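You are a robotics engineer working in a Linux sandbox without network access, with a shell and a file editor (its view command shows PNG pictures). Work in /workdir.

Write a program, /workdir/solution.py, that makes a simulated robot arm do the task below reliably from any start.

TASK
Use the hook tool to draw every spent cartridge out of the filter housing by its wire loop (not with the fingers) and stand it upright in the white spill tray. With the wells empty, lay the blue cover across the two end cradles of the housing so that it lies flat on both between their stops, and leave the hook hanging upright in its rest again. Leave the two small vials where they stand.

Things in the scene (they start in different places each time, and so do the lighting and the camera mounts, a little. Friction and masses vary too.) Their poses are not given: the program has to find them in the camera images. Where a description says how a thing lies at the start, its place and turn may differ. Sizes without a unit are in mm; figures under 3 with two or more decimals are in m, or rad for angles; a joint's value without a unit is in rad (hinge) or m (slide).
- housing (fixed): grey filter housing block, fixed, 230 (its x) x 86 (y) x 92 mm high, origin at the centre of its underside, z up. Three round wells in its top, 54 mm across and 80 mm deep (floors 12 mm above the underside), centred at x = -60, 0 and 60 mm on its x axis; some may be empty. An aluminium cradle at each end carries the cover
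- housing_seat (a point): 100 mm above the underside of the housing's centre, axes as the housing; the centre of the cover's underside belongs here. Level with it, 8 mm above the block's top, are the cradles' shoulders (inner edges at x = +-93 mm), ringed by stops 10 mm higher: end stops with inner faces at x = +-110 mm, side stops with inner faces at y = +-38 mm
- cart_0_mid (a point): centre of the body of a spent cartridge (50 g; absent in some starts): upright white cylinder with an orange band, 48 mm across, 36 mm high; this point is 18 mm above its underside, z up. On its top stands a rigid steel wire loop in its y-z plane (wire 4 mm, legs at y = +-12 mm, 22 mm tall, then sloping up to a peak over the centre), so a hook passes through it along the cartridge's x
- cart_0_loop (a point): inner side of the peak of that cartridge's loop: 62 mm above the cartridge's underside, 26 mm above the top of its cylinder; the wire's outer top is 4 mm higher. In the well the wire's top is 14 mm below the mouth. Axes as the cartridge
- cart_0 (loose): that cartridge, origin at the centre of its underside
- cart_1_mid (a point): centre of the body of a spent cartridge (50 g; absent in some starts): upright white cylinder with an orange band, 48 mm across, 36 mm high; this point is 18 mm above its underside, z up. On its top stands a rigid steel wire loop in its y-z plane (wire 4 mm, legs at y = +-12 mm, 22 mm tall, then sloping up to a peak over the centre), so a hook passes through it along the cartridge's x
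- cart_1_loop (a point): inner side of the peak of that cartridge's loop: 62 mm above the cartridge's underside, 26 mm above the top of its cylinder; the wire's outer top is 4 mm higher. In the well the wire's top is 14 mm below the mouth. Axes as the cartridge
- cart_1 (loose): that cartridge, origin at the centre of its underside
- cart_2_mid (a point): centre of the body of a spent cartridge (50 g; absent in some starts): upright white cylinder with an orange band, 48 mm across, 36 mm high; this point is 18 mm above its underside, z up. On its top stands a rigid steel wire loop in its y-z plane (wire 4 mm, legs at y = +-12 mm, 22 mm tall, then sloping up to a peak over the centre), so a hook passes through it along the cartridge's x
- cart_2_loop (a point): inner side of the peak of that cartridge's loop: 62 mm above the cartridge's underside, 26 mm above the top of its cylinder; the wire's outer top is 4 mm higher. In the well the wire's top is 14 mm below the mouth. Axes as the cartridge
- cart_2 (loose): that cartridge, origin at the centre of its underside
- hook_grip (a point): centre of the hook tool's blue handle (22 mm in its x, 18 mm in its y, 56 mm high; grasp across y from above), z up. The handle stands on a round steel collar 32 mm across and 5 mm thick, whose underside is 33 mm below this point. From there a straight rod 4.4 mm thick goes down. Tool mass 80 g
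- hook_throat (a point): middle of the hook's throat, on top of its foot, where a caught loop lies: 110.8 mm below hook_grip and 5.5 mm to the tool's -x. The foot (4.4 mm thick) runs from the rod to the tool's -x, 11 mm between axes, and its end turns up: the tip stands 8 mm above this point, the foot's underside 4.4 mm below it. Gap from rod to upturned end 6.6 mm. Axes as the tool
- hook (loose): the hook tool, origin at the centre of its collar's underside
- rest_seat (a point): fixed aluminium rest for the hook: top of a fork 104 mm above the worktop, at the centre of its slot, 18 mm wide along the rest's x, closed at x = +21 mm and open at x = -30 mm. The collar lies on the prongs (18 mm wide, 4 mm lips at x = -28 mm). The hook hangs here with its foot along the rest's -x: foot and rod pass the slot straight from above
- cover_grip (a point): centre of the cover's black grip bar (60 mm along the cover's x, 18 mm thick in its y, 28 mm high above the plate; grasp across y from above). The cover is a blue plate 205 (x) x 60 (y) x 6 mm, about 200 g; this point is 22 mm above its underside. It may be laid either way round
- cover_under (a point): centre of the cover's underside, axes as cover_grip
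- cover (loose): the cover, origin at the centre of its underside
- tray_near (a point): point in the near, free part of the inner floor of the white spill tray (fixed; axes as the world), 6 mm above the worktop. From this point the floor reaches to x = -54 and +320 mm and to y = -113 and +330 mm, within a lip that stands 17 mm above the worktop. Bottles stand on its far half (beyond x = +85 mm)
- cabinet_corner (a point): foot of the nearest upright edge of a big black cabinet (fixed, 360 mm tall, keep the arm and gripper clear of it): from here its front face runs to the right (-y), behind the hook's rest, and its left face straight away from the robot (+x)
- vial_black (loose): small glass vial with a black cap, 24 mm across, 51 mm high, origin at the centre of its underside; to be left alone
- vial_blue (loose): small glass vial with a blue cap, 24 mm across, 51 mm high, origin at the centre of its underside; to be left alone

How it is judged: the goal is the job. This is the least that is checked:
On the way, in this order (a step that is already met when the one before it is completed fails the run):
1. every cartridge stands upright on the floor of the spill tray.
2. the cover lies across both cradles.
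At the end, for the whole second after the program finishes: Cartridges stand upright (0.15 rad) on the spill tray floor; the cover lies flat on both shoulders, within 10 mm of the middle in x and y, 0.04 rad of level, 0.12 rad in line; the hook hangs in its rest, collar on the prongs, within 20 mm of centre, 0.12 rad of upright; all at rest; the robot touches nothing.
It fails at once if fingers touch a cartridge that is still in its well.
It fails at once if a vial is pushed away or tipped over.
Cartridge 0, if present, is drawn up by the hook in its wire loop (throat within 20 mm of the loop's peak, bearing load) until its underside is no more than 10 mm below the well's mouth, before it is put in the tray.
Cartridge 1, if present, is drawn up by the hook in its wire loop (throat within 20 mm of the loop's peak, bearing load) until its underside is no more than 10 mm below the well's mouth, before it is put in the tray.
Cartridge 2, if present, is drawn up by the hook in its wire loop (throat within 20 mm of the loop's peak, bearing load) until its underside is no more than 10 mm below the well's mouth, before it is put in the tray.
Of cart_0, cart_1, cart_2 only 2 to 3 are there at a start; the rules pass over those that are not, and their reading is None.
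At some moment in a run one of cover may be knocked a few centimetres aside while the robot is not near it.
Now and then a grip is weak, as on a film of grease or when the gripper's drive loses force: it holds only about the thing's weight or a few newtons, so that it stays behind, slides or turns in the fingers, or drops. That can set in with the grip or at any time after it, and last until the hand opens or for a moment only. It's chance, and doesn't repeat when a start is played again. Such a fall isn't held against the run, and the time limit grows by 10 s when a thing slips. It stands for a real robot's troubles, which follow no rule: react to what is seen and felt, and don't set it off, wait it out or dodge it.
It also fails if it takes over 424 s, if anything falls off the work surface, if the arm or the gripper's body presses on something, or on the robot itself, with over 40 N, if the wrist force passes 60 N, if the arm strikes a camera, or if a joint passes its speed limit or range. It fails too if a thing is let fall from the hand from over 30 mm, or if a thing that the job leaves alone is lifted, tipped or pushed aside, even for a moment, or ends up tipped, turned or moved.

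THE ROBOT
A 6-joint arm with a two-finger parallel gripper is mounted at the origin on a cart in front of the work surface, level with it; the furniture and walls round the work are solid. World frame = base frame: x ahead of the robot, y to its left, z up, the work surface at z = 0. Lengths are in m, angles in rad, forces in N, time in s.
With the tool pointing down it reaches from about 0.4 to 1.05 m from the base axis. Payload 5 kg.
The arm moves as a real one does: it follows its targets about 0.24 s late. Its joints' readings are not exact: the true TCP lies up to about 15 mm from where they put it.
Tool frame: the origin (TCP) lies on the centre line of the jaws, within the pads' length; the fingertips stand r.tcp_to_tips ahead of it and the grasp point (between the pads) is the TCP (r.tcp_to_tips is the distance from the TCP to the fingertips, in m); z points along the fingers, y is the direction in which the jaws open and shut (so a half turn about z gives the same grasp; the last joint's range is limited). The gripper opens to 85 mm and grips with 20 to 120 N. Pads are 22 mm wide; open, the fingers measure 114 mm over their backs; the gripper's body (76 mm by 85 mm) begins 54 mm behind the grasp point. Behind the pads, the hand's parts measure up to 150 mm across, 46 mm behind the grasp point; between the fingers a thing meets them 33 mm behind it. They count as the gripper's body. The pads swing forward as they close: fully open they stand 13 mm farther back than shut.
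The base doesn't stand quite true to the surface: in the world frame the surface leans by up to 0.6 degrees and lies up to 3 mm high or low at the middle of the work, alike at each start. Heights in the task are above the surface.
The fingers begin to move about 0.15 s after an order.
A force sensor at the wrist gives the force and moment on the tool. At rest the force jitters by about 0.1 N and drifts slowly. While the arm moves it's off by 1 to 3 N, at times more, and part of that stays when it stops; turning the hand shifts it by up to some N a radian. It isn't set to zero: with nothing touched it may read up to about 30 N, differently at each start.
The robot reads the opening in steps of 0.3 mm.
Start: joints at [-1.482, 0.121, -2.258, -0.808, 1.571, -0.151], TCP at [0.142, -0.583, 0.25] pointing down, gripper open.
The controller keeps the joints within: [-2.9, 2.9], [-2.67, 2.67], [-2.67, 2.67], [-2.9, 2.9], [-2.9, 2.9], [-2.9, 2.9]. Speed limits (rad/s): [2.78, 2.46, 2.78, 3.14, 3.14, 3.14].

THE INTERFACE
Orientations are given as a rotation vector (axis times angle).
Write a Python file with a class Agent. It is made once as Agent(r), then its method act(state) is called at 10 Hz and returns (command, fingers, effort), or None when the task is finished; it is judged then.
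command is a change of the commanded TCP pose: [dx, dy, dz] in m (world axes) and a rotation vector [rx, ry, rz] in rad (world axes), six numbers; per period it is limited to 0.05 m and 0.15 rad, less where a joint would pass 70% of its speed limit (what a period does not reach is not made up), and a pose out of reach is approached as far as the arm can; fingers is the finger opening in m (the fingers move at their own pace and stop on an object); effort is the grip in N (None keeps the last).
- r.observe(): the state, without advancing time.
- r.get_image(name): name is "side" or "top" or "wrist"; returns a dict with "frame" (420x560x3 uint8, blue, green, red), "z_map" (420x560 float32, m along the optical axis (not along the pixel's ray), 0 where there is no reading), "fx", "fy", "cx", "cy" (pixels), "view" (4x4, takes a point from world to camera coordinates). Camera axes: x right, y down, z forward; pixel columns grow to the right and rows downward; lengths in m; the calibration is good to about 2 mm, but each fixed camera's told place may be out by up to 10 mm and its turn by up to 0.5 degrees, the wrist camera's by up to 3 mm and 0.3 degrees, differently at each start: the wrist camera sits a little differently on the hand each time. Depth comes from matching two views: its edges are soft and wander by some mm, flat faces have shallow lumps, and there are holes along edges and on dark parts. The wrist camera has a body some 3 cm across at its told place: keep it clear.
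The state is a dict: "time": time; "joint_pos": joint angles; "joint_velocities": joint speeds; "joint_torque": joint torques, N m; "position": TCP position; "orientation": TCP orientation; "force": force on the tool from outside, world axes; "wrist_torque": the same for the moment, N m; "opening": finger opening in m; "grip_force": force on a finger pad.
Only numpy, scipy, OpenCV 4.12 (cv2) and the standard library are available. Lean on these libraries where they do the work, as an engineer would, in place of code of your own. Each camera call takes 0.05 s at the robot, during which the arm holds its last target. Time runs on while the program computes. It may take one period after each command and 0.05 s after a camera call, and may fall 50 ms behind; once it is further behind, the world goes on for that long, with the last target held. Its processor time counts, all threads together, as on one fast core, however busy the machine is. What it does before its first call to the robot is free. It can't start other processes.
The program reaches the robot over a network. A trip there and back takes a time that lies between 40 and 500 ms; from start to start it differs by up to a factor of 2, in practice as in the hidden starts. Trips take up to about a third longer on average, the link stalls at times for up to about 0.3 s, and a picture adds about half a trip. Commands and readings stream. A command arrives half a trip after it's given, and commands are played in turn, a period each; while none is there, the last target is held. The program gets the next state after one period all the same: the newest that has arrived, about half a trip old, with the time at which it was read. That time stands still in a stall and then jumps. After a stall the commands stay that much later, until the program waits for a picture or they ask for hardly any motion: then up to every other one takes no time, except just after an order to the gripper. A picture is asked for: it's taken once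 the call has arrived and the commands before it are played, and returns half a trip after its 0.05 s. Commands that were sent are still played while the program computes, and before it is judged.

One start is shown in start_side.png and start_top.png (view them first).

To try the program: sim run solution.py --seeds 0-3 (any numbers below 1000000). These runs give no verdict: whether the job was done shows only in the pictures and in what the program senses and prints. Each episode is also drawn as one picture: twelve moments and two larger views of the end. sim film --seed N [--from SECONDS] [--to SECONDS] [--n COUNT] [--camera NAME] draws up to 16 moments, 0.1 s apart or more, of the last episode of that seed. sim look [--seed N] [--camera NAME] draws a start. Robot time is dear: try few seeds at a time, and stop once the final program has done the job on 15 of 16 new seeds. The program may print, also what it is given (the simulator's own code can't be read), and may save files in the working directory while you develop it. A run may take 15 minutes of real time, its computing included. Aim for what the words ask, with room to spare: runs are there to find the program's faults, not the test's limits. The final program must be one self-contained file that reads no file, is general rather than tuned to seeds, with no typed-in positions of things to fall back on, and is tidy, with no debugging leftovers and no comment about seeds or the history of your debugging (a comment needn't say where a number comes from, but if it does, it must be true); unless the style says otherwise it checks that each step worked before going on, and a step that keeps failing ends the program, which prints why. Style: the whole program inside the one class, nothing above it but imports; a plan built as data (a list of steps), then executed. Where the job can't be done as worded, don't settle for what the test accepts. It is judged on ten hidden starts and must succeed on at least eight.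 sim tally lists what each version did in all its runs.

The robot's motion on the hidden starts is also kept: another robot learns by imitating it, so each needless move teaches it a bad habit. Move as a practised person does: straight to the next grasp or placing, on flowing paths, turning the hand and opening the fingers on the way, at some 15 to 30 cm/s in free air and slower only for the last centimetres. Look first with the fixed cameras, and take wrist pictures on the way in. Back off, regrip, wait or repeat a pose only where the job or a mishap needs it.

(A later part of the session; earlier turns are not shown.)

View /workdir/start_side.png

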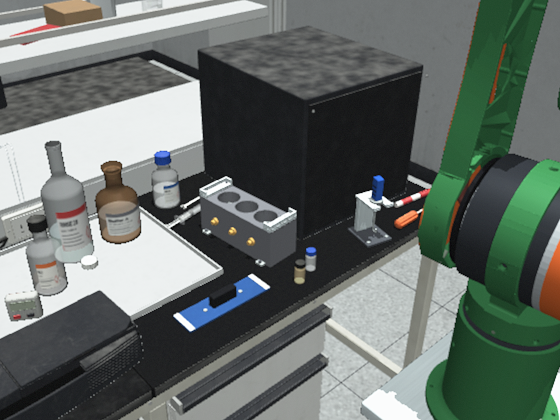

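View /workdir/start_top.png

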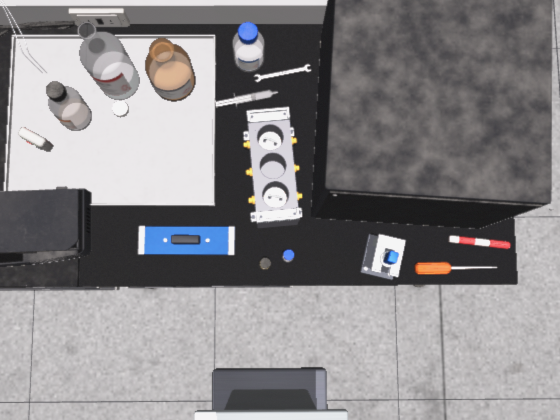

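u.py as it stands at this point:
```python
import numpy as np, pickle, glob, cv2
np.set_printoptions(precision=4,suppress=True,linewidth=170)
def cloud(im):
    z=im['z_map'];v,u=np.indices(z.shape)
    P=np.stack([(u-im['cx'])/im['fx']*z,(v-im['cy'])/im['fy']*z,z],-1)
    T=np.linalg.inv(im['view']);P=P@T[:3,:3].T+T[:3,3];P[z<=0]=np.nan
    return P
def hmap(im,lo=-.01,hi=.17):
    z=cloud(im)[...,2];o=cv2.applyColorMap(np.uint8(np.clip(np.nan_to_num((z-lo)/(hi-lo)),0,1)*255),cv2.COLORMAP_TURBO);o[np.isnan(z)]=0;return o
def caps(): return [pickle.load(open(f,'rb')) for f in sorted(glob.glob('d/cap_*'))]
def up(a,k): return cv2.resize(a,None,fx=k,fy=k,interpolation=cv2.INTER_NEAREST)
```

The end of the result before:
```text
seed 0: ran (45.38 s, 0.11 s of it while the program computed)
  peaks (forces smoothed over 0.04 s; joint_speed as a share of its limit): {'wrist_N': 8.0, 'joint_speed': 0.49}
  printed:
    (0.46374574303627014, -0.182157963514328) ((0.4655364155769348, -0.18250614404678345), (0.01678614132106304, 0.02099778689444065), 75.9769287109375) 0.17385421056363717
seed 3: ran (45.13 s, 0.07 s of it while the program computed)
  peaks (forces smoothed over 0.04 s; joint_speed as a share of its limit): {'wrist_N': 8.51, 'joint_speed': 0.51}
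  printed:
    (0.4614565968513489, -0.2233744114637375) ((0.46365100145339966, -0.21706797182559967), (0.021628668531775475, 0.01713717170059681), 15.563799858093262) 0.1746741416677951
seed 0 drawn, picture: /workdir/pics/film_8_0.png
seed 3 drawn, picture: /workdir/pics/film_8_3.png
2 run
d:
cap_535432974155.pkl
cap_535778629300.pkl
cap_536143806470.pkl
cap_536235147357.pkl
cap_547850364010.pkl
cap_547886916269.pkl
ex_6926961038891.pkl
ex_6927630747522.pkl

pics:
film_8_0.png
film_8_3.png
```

```bash
cd /workdir; python3 -c "
from u import *
for j,f in enumerate(sorted(glob.glob('d/ex_*'))):
    log,ims=pickle.load(open(f,'rb'))
    F=[cv2.putText(i['frame'].copy(),i['tag'],(5,20),0,.7,(0,0,255),2) for i in ims]
    F+=[F[0]*0]*(-len(F)%4)
    cv2.imwrite('a%d.png'%j,np.vstack([np.hstack(F[i:i+4]) for i in range(0,len(F),4)]))
"
```

View /workdir/a0.png

View /workdir/pics/film_8_3.png

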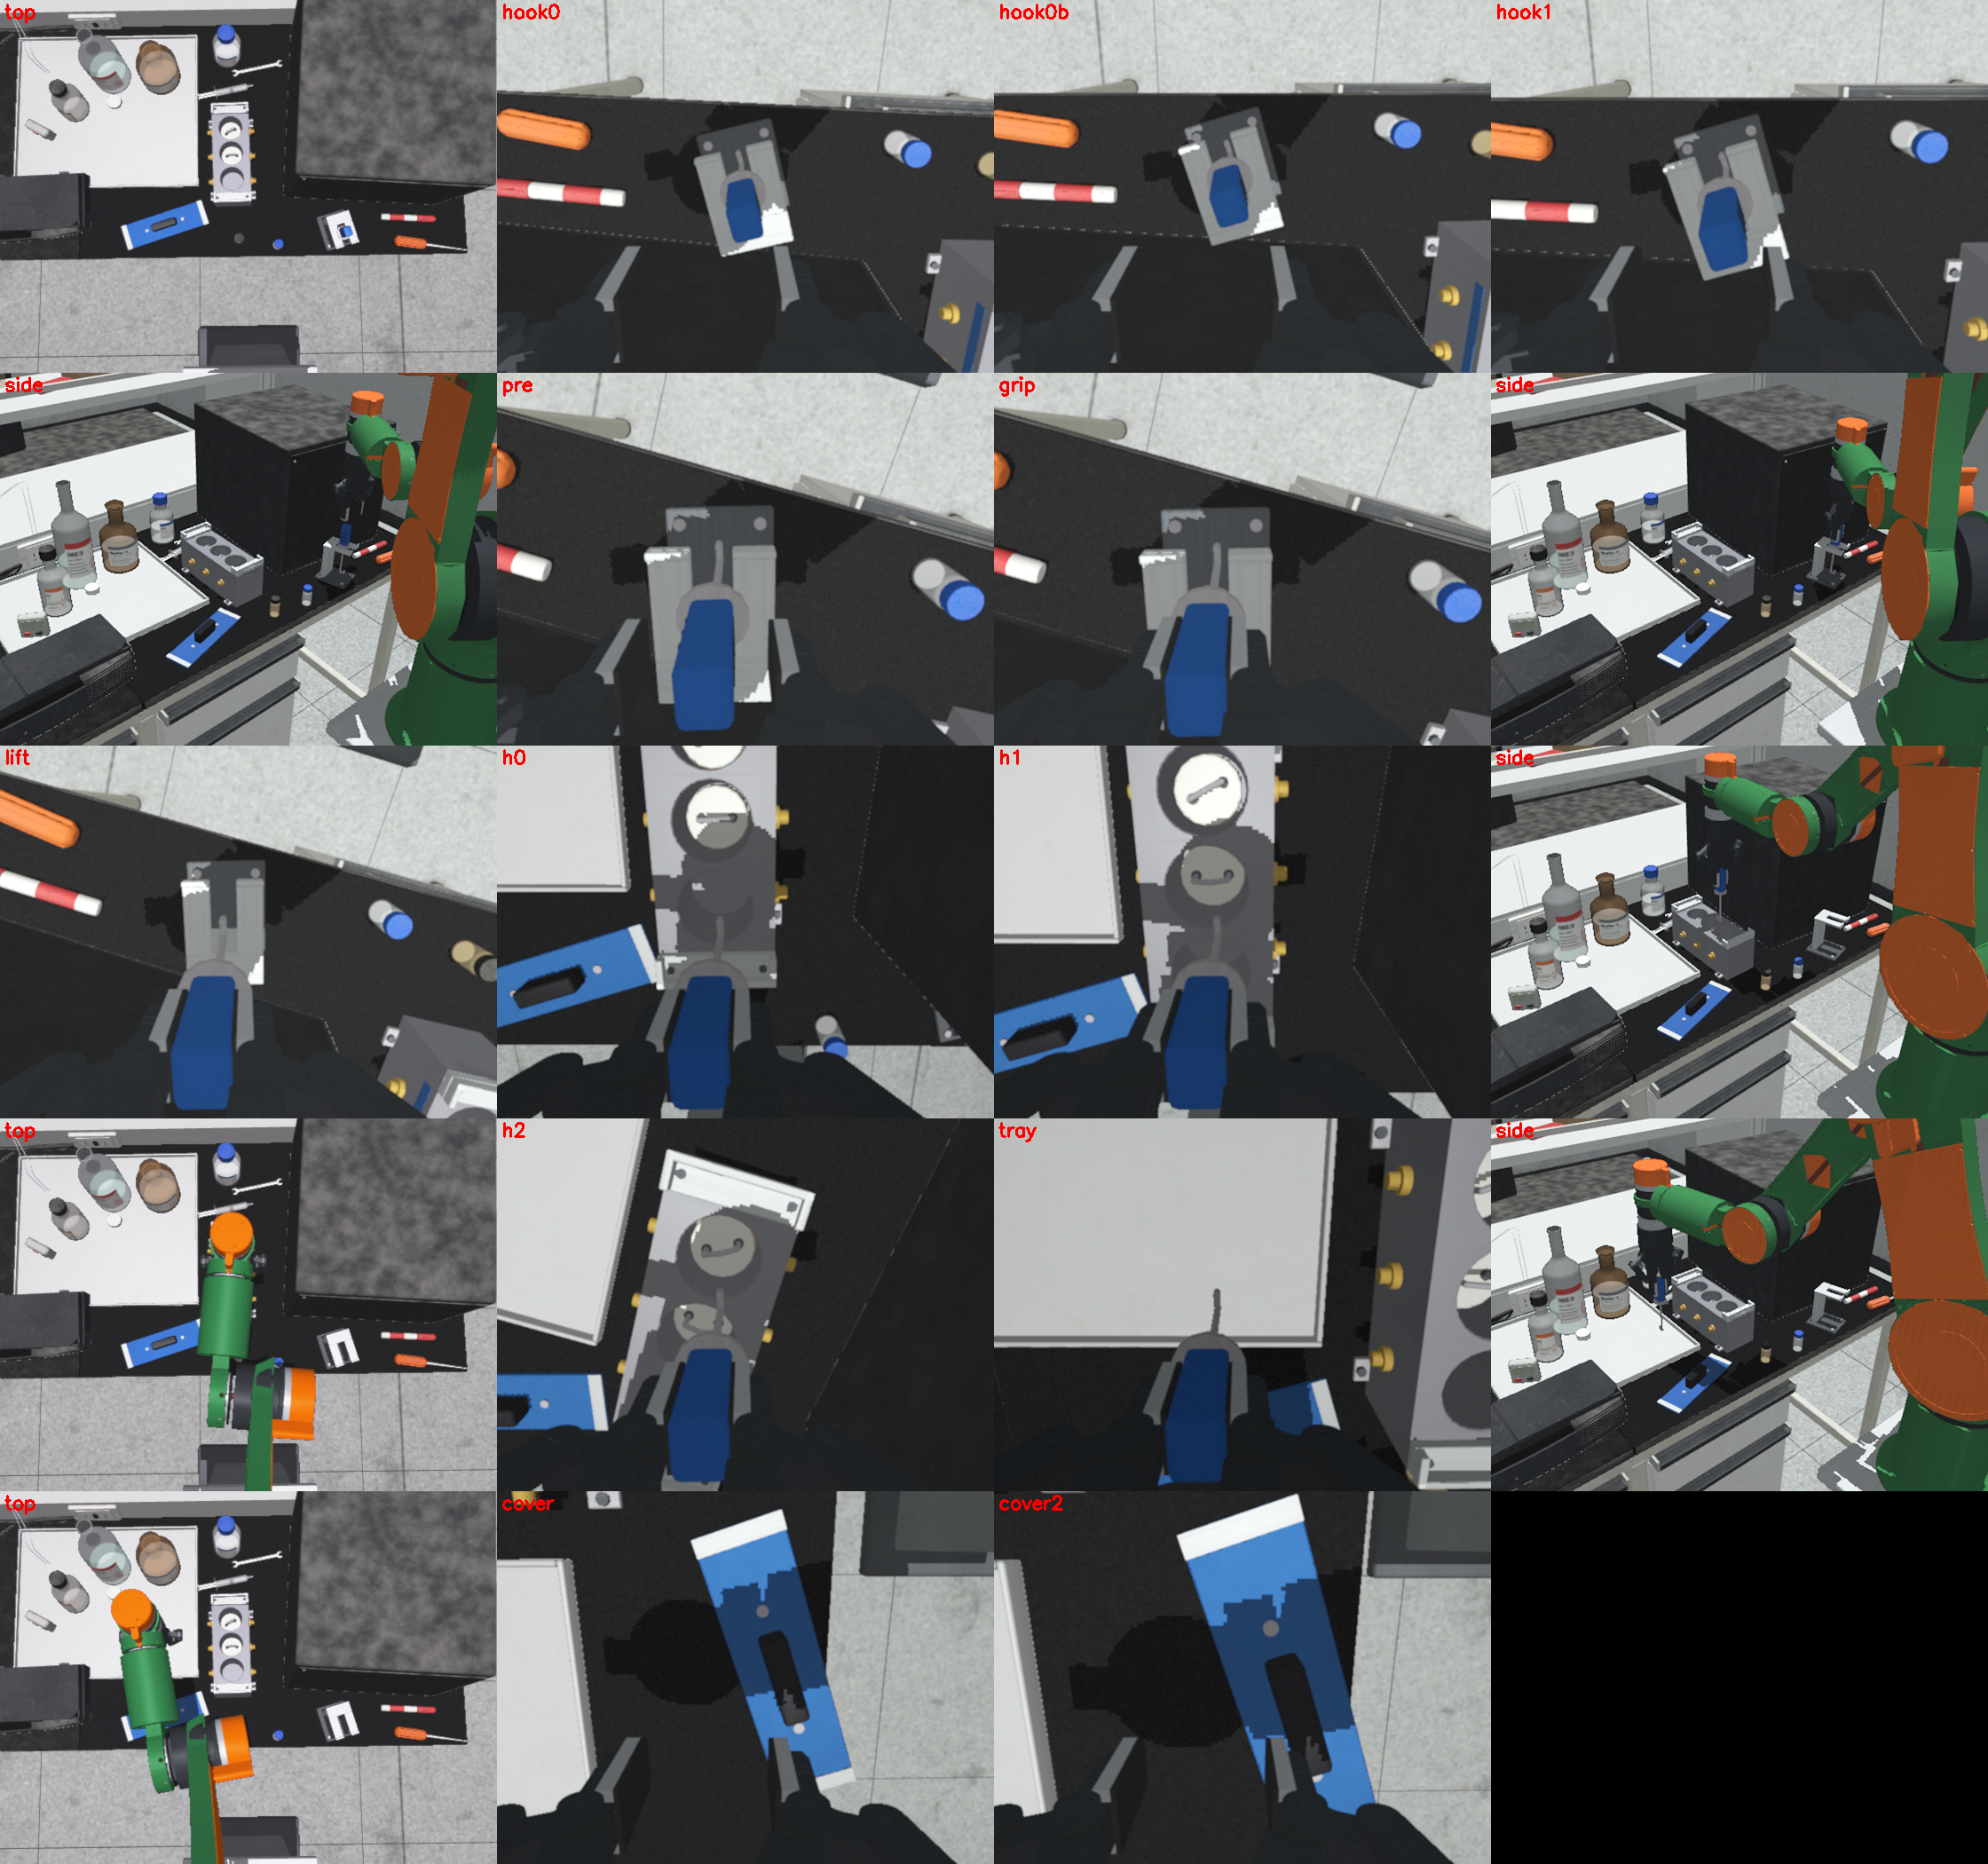

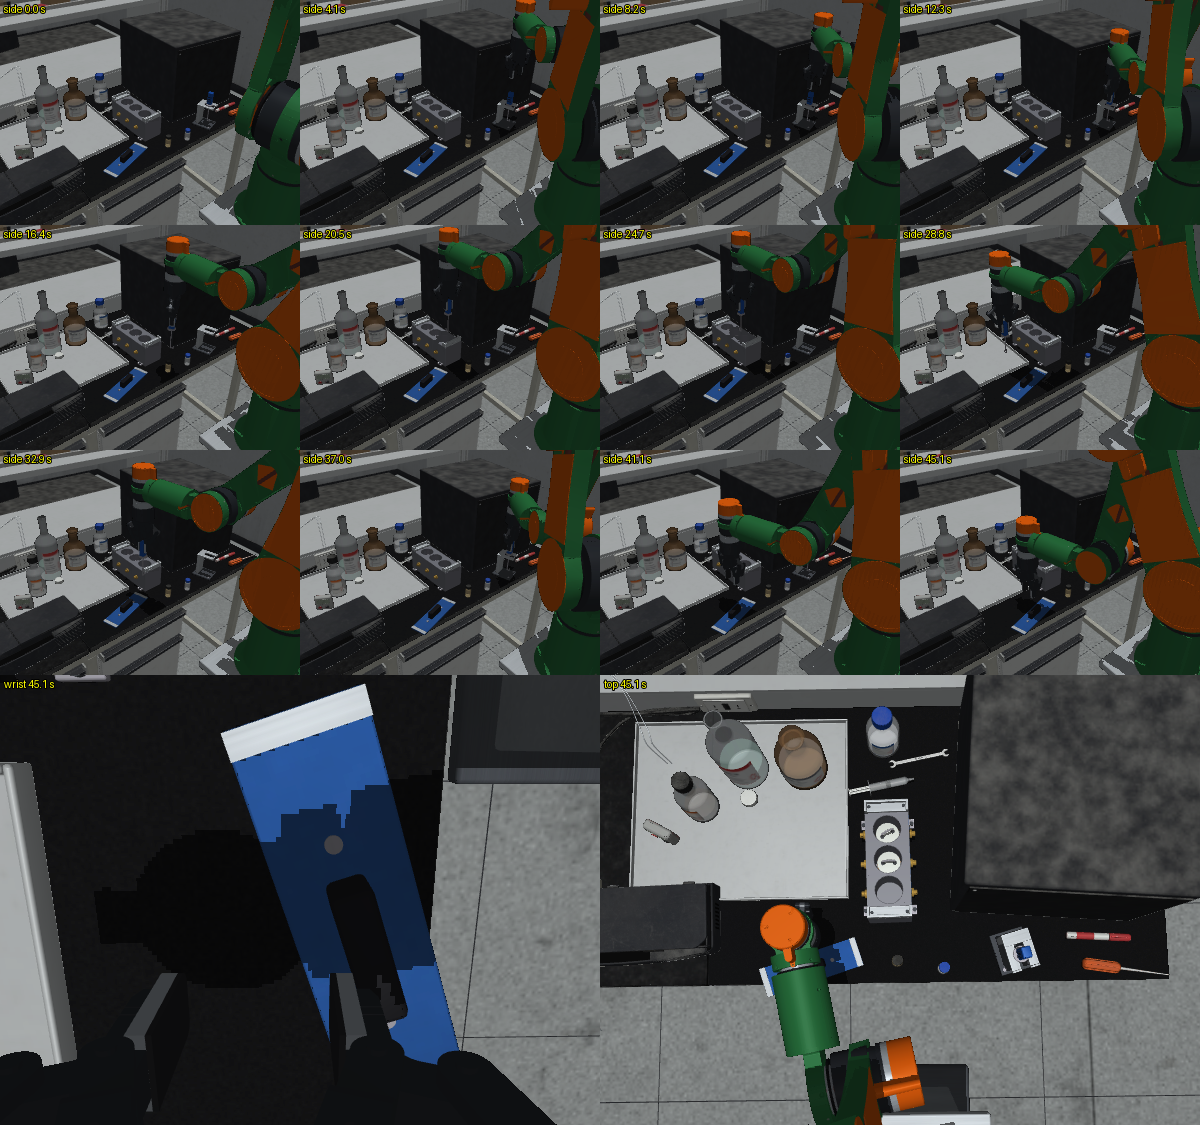

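```bash
cd /workdir; python3 -c "
from u import *
from scipy.spatial.transform import Rotation as Rot
R=[]
for j,f in enumerate(sorted(glob.glob('d/ex_*'))):
    log,ims=pickle.load(open(f,'rb'))
    D={i['tag']:i for i in ims}
    R.append(np.hstack([up(x[0:420,160:340],2) for t,lo,hi in (('hook1',.08,.19),('h1',.03,.24),('h2',.03,.12)) for x in (cv2.convertScaleAbs(D[t]['frame'],alpha=1.5),hmap(D[t],lo,hi))]))
    for i in ims:
        if i['tag'] in('top','side'):continue
        T=np.eye(4);T[:3,:3]=Rot.from_rotvec(i['st']['orientation']).as_matrix();T[:3,3]=i['st']['position']
        C=np.linalg.inv(i['view']@T)
        P=cloud(i);hsv=cv2.cvtColor(i['frame'],cv2.COLOR_BGR2HSV)
        Q=P[(abs(P[...,2])<.025)&(hsv[...,2]<70)]
        for t in (.008,.004,.003,.002):
            k=np.linalg.lstsq(np.c_[Q[:,:2]-T[:2,3],np.ones(len(Q))],Q[:,2],rcond=None)[0]
            e=(Q[:,:2]-T[:2,3])@k[:2]+k[2]-Q[:,2];Q=Q[abs(e)<t]
        print(i['tag'],C[:3,3],Rot.from_matrix(C[:3,:3]).as_rotvec(),(i['st']['position']-i['cmd'][:3])*1e3,round(i['st']['opening'],4),round(i['st']['grip_force']),k,e.std().round(4),i['st']['force'].round(1))
cv2.imwrite('a.png',np.vstack(R))
print(list(ims[1].keys()))
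for st,p in log[50:135]: print(round(st['time'],2),st['position'],p[:4],st['force'].round(2),st['wrist_torque'].round(3),round(st['opening'],4),round(st['grip_force'],1),st['joint_pos'][[0,5]])
"
```

View /workdir/a.png

```text
hook0 [ 0.0851  0.0027 -0.1238] [-0.2447 -0.2364  1.517 ] [-1.5933 -0.9948  0.4086] 0.045 0 [ 0.0185 -0.0184  0.0105] 0.0008 [ 7.9 -0.4  0.5]
hook0b [ 0.0776  0.0133 -0.1242] [-0.241  -0.2429  1.5579] [ 0.0249 -0.3876  0.5472] 0.045 0 [ 0.0185 -0.0181  0.0106] 0.0008 [ 7.7 -0.5  0.2]
hook1 [ 0.0775  0.0132 -0.1247] [-0.2412 -0.2439  1.5578] [ 0.0476 -0.4031  0.6045] 0.045 0 [ 0.0185 -0.0182  0.0098] 0.0008 [ 7.6 -0.7  0.2]
pre [ 0.0774  0.013  -0.1259] [-0.2406 -0.2467  1.5574] [ 0.1214 -0.3576  0.8211] 0.045 0 [ 0.0201 -0.0173  0.0087] 0.0007 [ 7.7 -0.6  0.1]
grip [ 0.0776  0.0133 -0.1242] [-0.241  -0.2429  1.5579] [ 0.1949 -0.5159  0.824 ] 0.0174 58 [ 0.0196 -0.0171  0.0087] 0.0007 [ 7.5 -0.3  6. ]
lift [ 0.0776  0.0133 -0.1215] [-0.2416 -0.2373  1.5588] [-0.09   -0.3125  0.1145] 0.0174 58 [ 0.0202 -0.0174  0.0105] 0.0008 [ 7.8 -0.2 -0.6]
h0 [ 0.0771  0.013  -0.1266] [-0.2385 -0.2397  1.5581] [-0.1989 -0.2959  0.5594] 0.0174 58 [ 0.0158 -0.0036  0.0099] 0.0008 [ 7.7 -0.2 -0.6]
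h1 [ 0.0774  0.0133 -0.126 ] [-0.2394 -0.2408  1.5582] [-0.0567 -0.3594  0.6258] 0.0174 58 [ 0.0156 -0.0033  0.0101] 0.0008 [ 8.  -0.3 -0.5]
h2 [ 0.0773  0.0133 -0.1242] [-0.241  -0.2431  1.5589] [ 0.0165 -0.4395  1.289 ] 0.0174 58 [ 0.0141 -0.004   0.0108] 0.0008 [ 7.5  0.  -0.7]
tray [ 0.0777  0.0133 -0.126 ] [-0.2391 -0.2415  1.5581] [ 0.1186 -0.2841  0.9351] 0.0174 58 [0.0147 0.0002 0.009 ] 0.0008 [ 7.8 -0.  -0.6]
cover [ 0.0781  0.0139 -0.1248] [-0.2406 -0.2438  1.5596] [ 4.3424 -0.2784  2.9333] 0.045 0 [ 0.0202 -0.0001  0.0067] 0.0007 [ 7.9 -0.3  0.3]
cover2 [ 0.0775  0.0127 -0.1265] [-0.2385 -0.2467  1.5572] [ 4.6125 -0.0344  3.1615] 0.045 0 [ 0.0206 -0.0002  0.0055] 0.0007 [ 7.9 -0.3  0.4]
hook0 [ 0.0841  0.0037 -0.1238] [-0.244  -0.2369  1.5234] [-1.7398 -1.1007  0.2323] 0.045 0 [ 0.0192 -0.0193  0.0092] 0.0008 [  9.3  16.1 -28.2]
hook0b [ 0.0776  0.0133 -0.1242] [-0.241  -0.2429  1.5579] [ 0.0222 -0.3902  0.5402] 0.045 0 [ 0.0187 -0.019   0.0092] 0.0008 [  9.3  15.8 -28.3]
hook1 [ 0.0775  0.0132 -0.1247] [-0.2413 -0.2439  1.5578] [ 0.0496 -0.4064  0.604 ] 0.045 0 [ 0.0191 -0.0191  0.0085] 0.0008 [  9.3  15.7 -28.3]
pre [ 0.0772  0.0131 -0.126 ] [-0.243  -0.2467  1.5574] [ 0.0551 -0.3641  0.7094] 0.045 0 [ 0.0169 -0.0194  0.0075] 0.0007 [  9.4  15.7 -28.2]
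grip [ 0.0776  0.0133 -0.1242] [-0.241  -0.2429  1.5579] [ 0.1937 -0.393   0.7522] 0.0174 59 [ 0.017  -0.0194  0.0075] 0.0007 [  8.6  15.9 -22.4]
lift [ 0.0776  0.0133 -0.1216] [-0.2384 -0.2377  1.5586] [-0.0574 -0.2319  0.0412] 0.0174 58 [ 0.0174 -0.0192  0.0092] 0.0008 [  9.   15.7 -29.3]
h0 [ 0.077   0.0129 -0.1267] [-0.2383 -0.2393  1.558 ] [-0.2368 -0.2896  0.4999] 0.0174 58 [ 0.0164 -0.0021  0.0086] 0.0009 [  7.6  16.7 -29. ]
h1 [ 0.0774  0.0133 -0.126 ] [-0.2393 -0.2407  1.5582] [-0.0504 -0.3785  0.6839] 0.0174 58 [ 0.0164 -0.0017  0.0087] 0.0008 [  7.7  16.7 -29.1]
h2 [ 0.0773  0.0133 -0.1246] [-0.2409 -0.2424  1.559 ] [-0.0002 -0.3477  1.0491] 0.0174 58 [ 0.0145 -0.0024  0.0094] 0.0008 [  7.4  16.3 -29.2]
tray [ 0.0777  0.0132 -0.126 ] [-0.2391 -0.2415  1.5581] [ 0.0883 -0.3625  0.7384] 0.0174 58 [0.0153 0.0026 0.0082] 0.0008 [  7.7  16.5 -28.9]
cover [ 0.0782  0.0137 -0.1251] [-0.2403 -0.2443  1.5591] [ 4.2499 -0.2784  2.7188] 0.045 0 [0.0228 0.0009 0.0063] 0.0007 [  8.9  17.  -28.2]
cover2 [ 0.0774  0.0128 -0.1263] [-0.2393 -0.2462  1.5574] [4.5358 0.0241 3.131 ] 0.045 0 [0.0228 0.0011 0.0054] 0.0007 [  8.7  16.7 -28.2]
['frame', 'z_map', 'fx', 'fy', 'cx', 'cy', 'view', 'tag', 'st', 'cmd']
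6.89 [ 0.4642 -0.1828  0.2121] [ 0.4639 -0.1822  0.2093 -3.158 ] [  9.22  15.78 -27.78] [ 0.808 -0.406  0.03 ] 0.045 0.0 [-0.5569  2.5847]
8.31 [ 0.4638 -0.1826  0.2106] [ 0.4642 -0.1822  0.2075 -3.2028] [  9.25  15.78 -28.34] [ 0.805 -0.413  0.029] 0.045 0.0 [-0.5569  2.5847]
8.43 [ 0.4638 -0.1826  0.2106] [ 0.4646 -0.1823  0.205  -3.264 ] [  9.36  15.77 -28.47] [ 0.813 -0.419  0.027] 0.045 0.0 [-0.5569  2.5847]
8.51 [ 0.4638 -0.1825  0.2105] [ 0.4651 -0.1824  0.2025 -3.3252] [  9.28  15.95 -28.47] [ 0.799 -0.411  0.038] 0.045 0.0 [-0.5569  2.5847]
8.62 [ 0.4638 -0.1825  0.2105] [ 0.4654 -0.1825  0.2007 -3.3699] [  9.17  15.66 -28.33] [ 0.804 -0.408  0.034] 0.045 0.0 [-0.5569  2.5847]
8.72 [ 0.4638 -0.1825  0.2105] [ 0.4655 -0.1825  0.2    -3.3863] [  9.45  15.85 -28.36] [ 0.802 -0.405  0.034] 0.045 0.0 [-0.5569  2.5853]
8.82 [ 0.4639 -0.1826  0.2105] [ 0.4655 -0.1825  0.1965 -3.3863] [  9.16  15.95 -28.6 ] [ 0.814 -0.403  0.031] 0.045 0.0 [-0.5569  2.5921]
8.93 [ 0.4642 -0.1827  0.21  ] [ 0.4655 -0.1825  0.187  -3.3863] [  8.94  15.72 -27.9 ] [ 0.807 -0.407  0.018] 0.045 0.0 [-0.5568  2.613 ]
9.03 [ 0.4644 -0.1827  0.2085] [ 0.4655 -0.1825  0.1739 -3.3863] [  9.08  15.62 -27.91] [ 0.798 -0.421  0.007] 0.045 0.0 [-0.5566  2.6497]
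9.11 [ 0.4646 -0.1827  0.2067] [ 0.4655 -0.1825  0.1609 -3.3863] [  8.75  15.65 -28.29] [ 0.792 -0.431  0.016] 0.045 0.0 [-0.5564  2.6867]
9.22 [ 0.4649 -0.1828  0.204 ] [ 0.4655 -0.1825  0.1513 -3.3863] [  8.87  15.56 -28.71] [ 0.775 -0.447  0.011] 0.045 0.0 [-0.5561  2.7433]
9.32 [ 0.465  -0.1827  0.2019] [ 0.4655 -0.1825  0.1479 -3.3863] [  9.31  15.85 -28.41] [ 0.776 -0.463 -0.015] 0.045 0.0 [-0.5559  2.7828]
9.42 [ 0.4654 -0.1829  0.2005] [ 0.4655 -0.1825  0.1479 -3.3863] [  9.03  15.64 -28.22] [ 0.772 -0.455 -0.02 ] 0.045 0.0 [-0.5558  2.8056]
9.53 [ 0.4663 -0.1834  0.1983] [ 0.4655 -0.1825  0.1479 -3.3863] [  9.2   15.75 -28.  ] [ 0.779 -0.477  0.001] 0.045 0.0 [-0.5557  2.8195]
9.61 [ 0.4668 -0.1837  0.1934] [ 0.4655 -0.1825  0.1479 -3.3863] [  9.81  15.38 -27.06] [ 0.77  -0.46  -0.005] 0.045 0.0 [-0.5557  2.8248]
9.72 [ 0.4667 -0.1836  0.1818] [ 0.4655 -0.1825  0.1479 -3.3863] [  8.68  15.54 -28.39] [ 0.775 -0.461  0.002] 0.045 0.0 [-0.5557  2.8282]
9.82 [ 0.4658 -0.1831  0.1674] [ 0.4655 -0.1825  0.1479 -3.3863] [  9.53  15.72 -28.57] [ 0.769 -0.469 -0.006] 0.045 0.0 [-0.5557  2.8297]
9.92 [ 0.4648 -0.1824  0.1565] [ 0.4655 -0.1825  0.1479 -3.3863] [  8.97  16.03 -29.13] [ 0.764 -0.464 -0.008] 0.045 0.0 [-0.5557  2.8302]
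10.02 [ 0.464  -0.1819  0.1491] [ 0.4655 -0.1825  0.1479 -3.3863] [  8.62  16.05 -29.36] [ 0.768 -0.477 -0.013] 0.045 0.0 [-0.5557  2.8305]
10.8 [ 0.4655 -0.1828  0.1484] [ 0.4655 -0.1825  0.1479 -3.3863] [  9.05  15.74 -28.36] [ 0.761 -0.463 -0.026] 0.045 0.0 [-0.5557  2.8306]
10.9 [ 0.4656 -0.1829  0.1484] [ 0.4655 -0.1825  0.1479 -3.3863] [  9.16  15.8  -28.1 ] [ 0.771 -0.471 -0.014] 0.045 0.0 [-0.5557  2.8306]
10.98 [ 0.4656 -0.1829  0.1484] [ 0.4655 -0.1825  0.1479 -3.3863] [  9.23  15.72 -28.21] [ 0.778 -0.474 -0.004] 0.045 0.0 [-0.5557  2.8306]
11.09 [ 0.4656 -0.1829  0.1484] [ 0.4655 -0.1825  0.1479 -3.3863] [  9.1   15.84 -28.16] [ 0.778 -0.468 -0.003] 0.045 0.0 [-0.5557  2.8306]
11.18 [ 0.4656 -0.1828  0.1484] [ 0.4655 -0.1825  0.1479 -3.3863] [  9.12  15.74 -28.32] [ 0.763 -0.462 -0.014] 0.045 0.0 [-0.5557  2.8306]
11.29 [ 0.4656 -0.1828  0.1484] [ 0.4655 -0.1825  0.1479 -3.3863] [  9.04  15.66 -28.49] [ 0.758 -0.469 -0.007] 0.0379 0.0 [-0.5557  2.8306]
11.39 [ 0.4656 -0.1828  0.1484] [ 0.4655 -0.1825  0.1479 -3.3863] [  9.08  15.61 -28.2 ] [ 0.766 -0.477 -0.005] 0.0229 0.0 [-0.5557  2.8306]
11.5 [ 0.4657 -0.1829  0.1486] [ 0.4655 -0.1825  0.1479 -3.3863] [  8.52  15.68 -27.08] [ 0.725 -0.343 -0.016] 0.0174 58.3 [-0.5557  2.8306]
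11.6 [ 0.4657 -0.1829  0.1486] [ 0.4655 -0.1825  0.1479 -3.3863] [  8.46  15.63 -26.3 ] [ 0.723 -0.35  -0.011] 0.0174 58.3 [-0.5557  2.8306]
11.68 [ 0.4657 -0.1829  0.1486] [ 0.4655 -0.1825  0.1554 -3.3863] [  8.53  15.99 -22.8 ] [ 0.736 -0.303 -0.017] 0.0174 58.5 [-0.5557  2.8306]
13.08 [ 0.4657 -0.1829  0.1486] [ 0.4655 -0.1825  0.1759 -3.3863] [  8.47  16.   -22.26] [ 0.761 -0.302 -0.023] 0.0174 58.6 [-0.5557  2.8306]
13.2 [ 0.4657 -0.1829  0.1486] [ 0.4655 -0.1825  0.2039 -3.3863] [  8.55  16.04 -22.26] [ 0.754 -0.305 -0.024] 0.0174 58.6 [-0.5557  2.8306]
13.29 [ 0.4657 -0.1829  0.1486] [ 0.4655 -0.1825  0.232  -3.3863] [  8.4   16.06 -22.3 ] [ 0.742 -0.295 -0.011] 0.0174 58.6 [-0.5557  2.8306]
13.39 [ 0.4657 -0.1829  0.1486] [ 0.4655 -0.1825  0.2525 -3.3863] [  8.62  15.98 -22.26] [ 0.751 -0.283 -0.015] 0.0174 58.6 [-0.5557  2.8306]
13.48 [ 0.4657 -0.1829  0.1486] [ 0.4655 -0.1825  0.26   -3.3863] [  8.54  16.04 -22.35] [ 0.738 -0.324 -0.02 ] 0.0174 58.6 [-0.5557  2.8306]
13.6 [ 0.4648 -0.1823  0.1488] [ 0.4655 -0.1825  0.26   -3.3863] [  9.06  15.67 -29.67] [ 0.754 -0.471 -0.015] 0.0174 58.4 [-0.5557  2.8306]
13.69 [ 0.4627 -0.181   0.1514] [ 0.4655 -0.1825  0.26   -3.3863] [  9.12  16.1  -30.09] [ 0.765 -0.49  -0.014] 0.0174 58.4 [-0.5557  2.8306]
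13.78 [ 0.4616 -0.1803  0.1615] [ 0.4655 -0.1825  0.26   -3.3863] [  8.73  15.7  -30.04] [ 0.765 -0.489 -0.03 ] 0.0174 58.4 [-0.5557  2.8306]
13.88 [ 0.4625 -0.1809  0.1812] [ 0.4655 -0.1825  0.26   -3.3863] [  8.37  15.91 -30.3 ] [ 0.767 -0.492 -0.021] 0.0174 58.4 [-0.5557  2.8306]
13.99 [ 0.4654 -0.1827  0.2143] [ 0.4655 -0.1825  0.26   -3.3863] [  8.41  15.7  -27.62] [ 0.766 -0.488 -0.02 ] 0.0174 58.4 [-0.5557  2.8306]
14.09 [ 0.4673 -0.1838  0.2402] [ 0.4655 -0.1825  0.26   -3.3863] [  8.48  15.9  -27.2 ] [ 0.758 -0.488 -0.006] 0.0174 58.4 [-0.5557  2.8306]
14.17 [ 0.4677 -0.1841  0.2529] [ 0.465  -0.1789  0.26   -3.3735] [  9.13  16.05 -27.23] [ 0.772 -0.466 -0.001] 0.0174 58.4 [-0.5556  2.8306]
14.95 [ 0.4655 -0.1828  0.2603] [ 0.4635 -0.1684  0.26   -3.3356] [  9.06  15.65 -29.23] [ 0.769 -0.472 -0.012] 0.0174 58.4 [-0.5557  2.8306]
15.07 [ 0.4655 -0.1828  0.2604] [ 0.4611 -0.1514  0.26   -3.2749] [  9.08  15.75 -29.22] [ 0.762 -0.475 -0.015] 0.0174 58.4 [-0.5557  2.8306]
15.17 [ 0.4656 -0.1828  0.2604] [ 0.4579 -0.1291  0.26   -3.1949] [  9.    15.71 -29.08] [ 0.773 -0.466 -0.017] 0.0174 58.4 [-0.5557  2.8306]
15.27 [ 0.4656 -0.1828  0.2604] [ 0.4541 -0.1028  0.26   -3.1003] [  9.16  15.6  -29.1 ] [ 0.763 -0.467 -0.012] 0.0174 58.4 [-0.5557  2.8306]
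15.37 [ 0.4656 -0.1828  0.2604] [ 0.4499 -0.0739  0.26   -2.9966] [  9.    15.78 -29.27] [ 0.776 -0.483 -0.009] 0.0174 58.4 [-0.5557  2.8306]
15.44 [ 0.4656 -0.1827  0.2606] [ 0.4456 -0.0441  0.26   -2.8898] [  8.98  15.45 -29.17] [ 0.749 -0.46  -0.017] 0.0174 58.4 [-0.5554  2.8306]
15.55 [ 0.466  -0.1802  0.2614] [ 0.4415 -0.0152  0.26   -2.786 ] [  9.17  14.51 -29.23] [ 0.709 -0.49  -0.008] 0.0174 58.4 [-0.5508  2.8229]
15.66 [ 0.4647 -0.1713  0.261 ] [ 0.4377  0.0112  0.26   -2.6914] [ 10.14  14.49 -29.49] [ 0.714 -0.484  0.002] 0.0174 58.4 [-0.5365  2.8049]
15.77 [ 0.4619 -0.1551  0.2602] [ 0.4345  0.0335  0.26   -2.6115] [  9.49  15.02 -29.12] [ 0.742 -0.45   0.009] 0.0174 58.4 [-0.5103  2.7754]
15.87 [ 0.4591 -0.1351  0.2605] [ 0.432   0.0504  0.26   -2.5508] [  9.8   15.89 -29.64] [ 0.757 -0.435  0.024] 0.0174 58.4 [-0.476   2.7399]
15.96 [ 0.4564 -0.1135  0.2611] [ 0.4305  0.061   0.26   -2.5129] [  9.57  15.8  -29.59] [ 0.777 -0.423  0.027] 0.0174 58.4 [-0.4368  2.7021]
16.07 [ 0.4526 -0.0846  0.2615] [ 0.43    0.0646  0.26   -2.5   ] [ 10.02  15.1  -28.84] [ 0.792 -0.396  0.056] 0.0174 58.4 [-0.3821  2.6541]
16.16 [ 0.4491 -0.0586  0.2618] [ 0.4301  0.0646  0.26   -2.4936] [  9.27  15.85 -28.93] [ 0.818 -0.353  0.072] 0.0174 58.4 [-0.3305  2.6134]
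16.26 [ 0.4451 -0.0304  0.2621] [ 0.4302  0.0646  0.26   -2.4744] [  9.6   15.78 -29.66] [ 0.842 -0.328  0.084] 0.0174 58.4 [-0.272   2.5712]
16.34 [ 0.4419 -0.0081  0.2622] [ 0.4305  0.0646  0.26   -2.4427] [  9.94  15.73 -29.15] [ 0.858 -0.31   0.099] 0.0174 58.4 [-0.224   2.5392]
16.4 [0.4397 0.0064 0.2623] [ 0.4308  0.0646  0.26   -2.3987] [  8.18  15.85 -28.58] [ 0.856 -0.287  0.107] 0.0174 58.4 [-0.1922  2.5191]
16.56 [0.4345 0.0386 0.2621] [ 0.4313  0.0646  0.26   -2.3429] [  8.69  16.5  -29.33] [ 0.872 -0.261  0.113] 0.0174 58.4 [-0.1199  2.476 ]
16.67 [0.4321 0.0527 0.2618] [ 0.4318  0.0646  0.26   -2.276 ] [  8.99  17.28 -28.62] [ 0.885 -0.24   0.13 ] 0.0174 58.4 [-0.0876  2.4575]
16.74 [0.4312 0.0581 0.2615] [ 0.4324  0.0646  0.26   -2.1984] [  9.18  17.01 -29.04] [ 0.89  -0.234  0.124] 0.0174 58.4 [-0.075   2.4487]
16.83 [0.4307 0.0611 0.2614] [ 0.4331  0.0646  0.26   -2.1112] [  9.29  16.7  -29.03] [ 0.843 -0.237  0.139] 0.0174 58.4 [-0.0681  2.4384]
16.97 [0.4304 0.0624 0.2607] [ 0.4339  0.0646  0.26   -2.0151] [  9.    16.02 -29.11] [ 0.824 -0.241  0.128] 0.0174 58.4 [-0.065   2.4149]
17.06 [0.4302 0.0629 0.2601] [ 0.4347  0.0646  0.26   -1.9112] [  9.41  16.19 -28.77] [ 0.83  -0.248  0.137] 0.0174 58.4 [-0.0639  2.3893]
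17.16 [0.43   0.0632 0.2595] [ 0.4356  0.0646  0.26   -1.8005] [  9.06  16.7  -28.75] [ 0.814 -0.232  0.139] 0.0174 58.4 [-0.0631  2.3512]
17.27 [0.4299 0.0634 0.2589] [ 0.4365  0.0646  0.26   -1.6841] [  9.14  16.32 -29.01] [ 0.804 -0.21   0.143] 0.0174 58.4 [-0.0626  2.2973]
17.37 [0.4303 0.0634 0.2588] [ 0.4375  0.0646  0.26   -1.5633] [  9.16  16.37 -29.33] [ 0.802 -0.205  0.161] 0.0174 58.4 [-0.0625  2.236 ]
17.46 [0.4309 0.0635 0.2589] [ 0.4385  0.0646  0.26   -1.4393] [  9.07  16.61 -29.46] [ 0.784 -0.183  0.144] 0.0174 58.4 [-0.0623  2.1705]
17.55 [0.4315 0.0635 0.259 ] [ 0.4395  0.0646  0.26   -1.3133] [  9.2   17.09 -29.73] [ 0.791 -0.169  0.162] 0.0174 58.4 [-0.0622  2.0966]
17.66 [0.4323 0.0635 0.2589] [ 0.4405  0.0646  0.26   -1.1867] [  8.73  17.28 -28.94] [ 0.762 -0.147  0.156] 0.0174 58.4 [-0.062   1.9993]
17.74 [0.4329 0.0635 0.2589] [ 0.4415  0.0646  0.26   -1.0607] [  8.44  16.55 -29.07] [ 0.76  -0.119  0.168] 0.0174 58.4 [-0.0619  1.9177]
17.84 [0.4338 0.0635 0.2589] [ 0.4425  0.0646  0.26   -0.9367] [  9.15  17.06 -28.98] [ 0.736 -0.098  0.164] 0.0174 58.4 [-0.0618  1.813 ]
17.96 [0.4348 0.0635 0.2589] [ 0.4435  0.0646  0.26   -0.8159] [  8.43  17.62 -28.53] [ 0.702 -0.097  0.173] 0.0174 58.4 [-0.0616  1.6829]
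18.07 [0.4358 0.0635 0.2589] [ 0.4444  0.0646  0.26   -0.6995] [  8.63  17.53 -28.93] [ 0.679 -0.077  0.176] 0.0174 58.4 [-0.0615  1.5559]
18.16 [0.4367 0.0635 0.2589] [ 0.4453  0.0646  0.26   -0.5888] [  8.36  16.73 -29.51] [ 0.661 -0.06   0.169] 0.0174 58.4 [-0.0613  1.4449]
18.26 [0.4377 0.0635 0.2589] [ 0.4461  0.0646  0.26   -0.4849] [  8.48  16.76 -29.21] [ 0.619 -0.058  0.155] 0.0174 58.4 [-0.0612  1.3214]
18.34 [0.4385 0.0634 0.2589] [ 0.4469  0.0646  0.26   -0.3888] [  8.39  16.92 -28.64] [ 0.59  -0.05   0.136] 0.0174 58.4 [-0.0611  1.2173]
18.47 [0.4398 0.0634 0.2589] [ 0.4476  0.0646  0.26   -0.3016] [  8.45  17.06 -29.61] [ 0.553 -0.044  0.136] 0.0174 58.4 [-0.0609  1.0611]
18.53 [0.4405 0.0634 0.2589] [ 0.4482  0.0646  0.26   -0.224 ] [  8.    17.   -28.59] [ 0.536 -0.06   0.128] 0.0174 58.4 [-0.0609  0.9785]
18.66 [0.4417 0.0634 0.2589] [ 0.4487  0.0646  0.26   -0.1571] [  8.42  17.   -29.53] [ 0.491 -0.061  0.103] 0.0174 58.4 [-0.0607  0.8264]
18.75 [0.4425 0.0634 0.2589] [ 0.4492  0.0646  0.26   -0.1013] [  8.25  16.7  -28.67] [ 0.451 -0.068  0.09 ] 0.0174 58.4 [-0.0607  0.7184]
18.83 [0.4433 0.0634 0.2589] [ 0.4495  0.0646  0.26   -0.0573] [  7.89  17.83 -28.98] [ 0.427 -0.083  0.087] 0.0174 58.4 [-0.0606  0.6238]
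18.96 [0.4444 0.0633 0.2589] [ 0.4498  0.0646  0.26   -0.0256] [  8.05  17.16 -29.  ] [ 0.415 -0.109  0.067] 0.0174 58.4 [-0.0605  0.4896]
19.05 [0.4451 0.0633 0.2589] [ 0.4499  0.0646  0.26   -0.0064] [  7.88  16.56 -29.03] [ 0.385 -0.122  0.044] 0.0174 58.4 [-0.0605  0.3983]
19.17 [0.4459 0.0633 0.2589] [0.45   0.0646 0.26   0.    ] [  7.73  16.65 -28.83] [ 0.371 -0.137  0.038] 0.0174 58.4 [-0.0604  0.2919]
19.27 [0.4466 0.0633 0.2589] [0.4566 0.0625 0.26   0.    ] [  7.2   16.72 -29.29] [ 0.351 -0.157  0.008] 0.0174 58.4 [-0.0604  0.2107]
```

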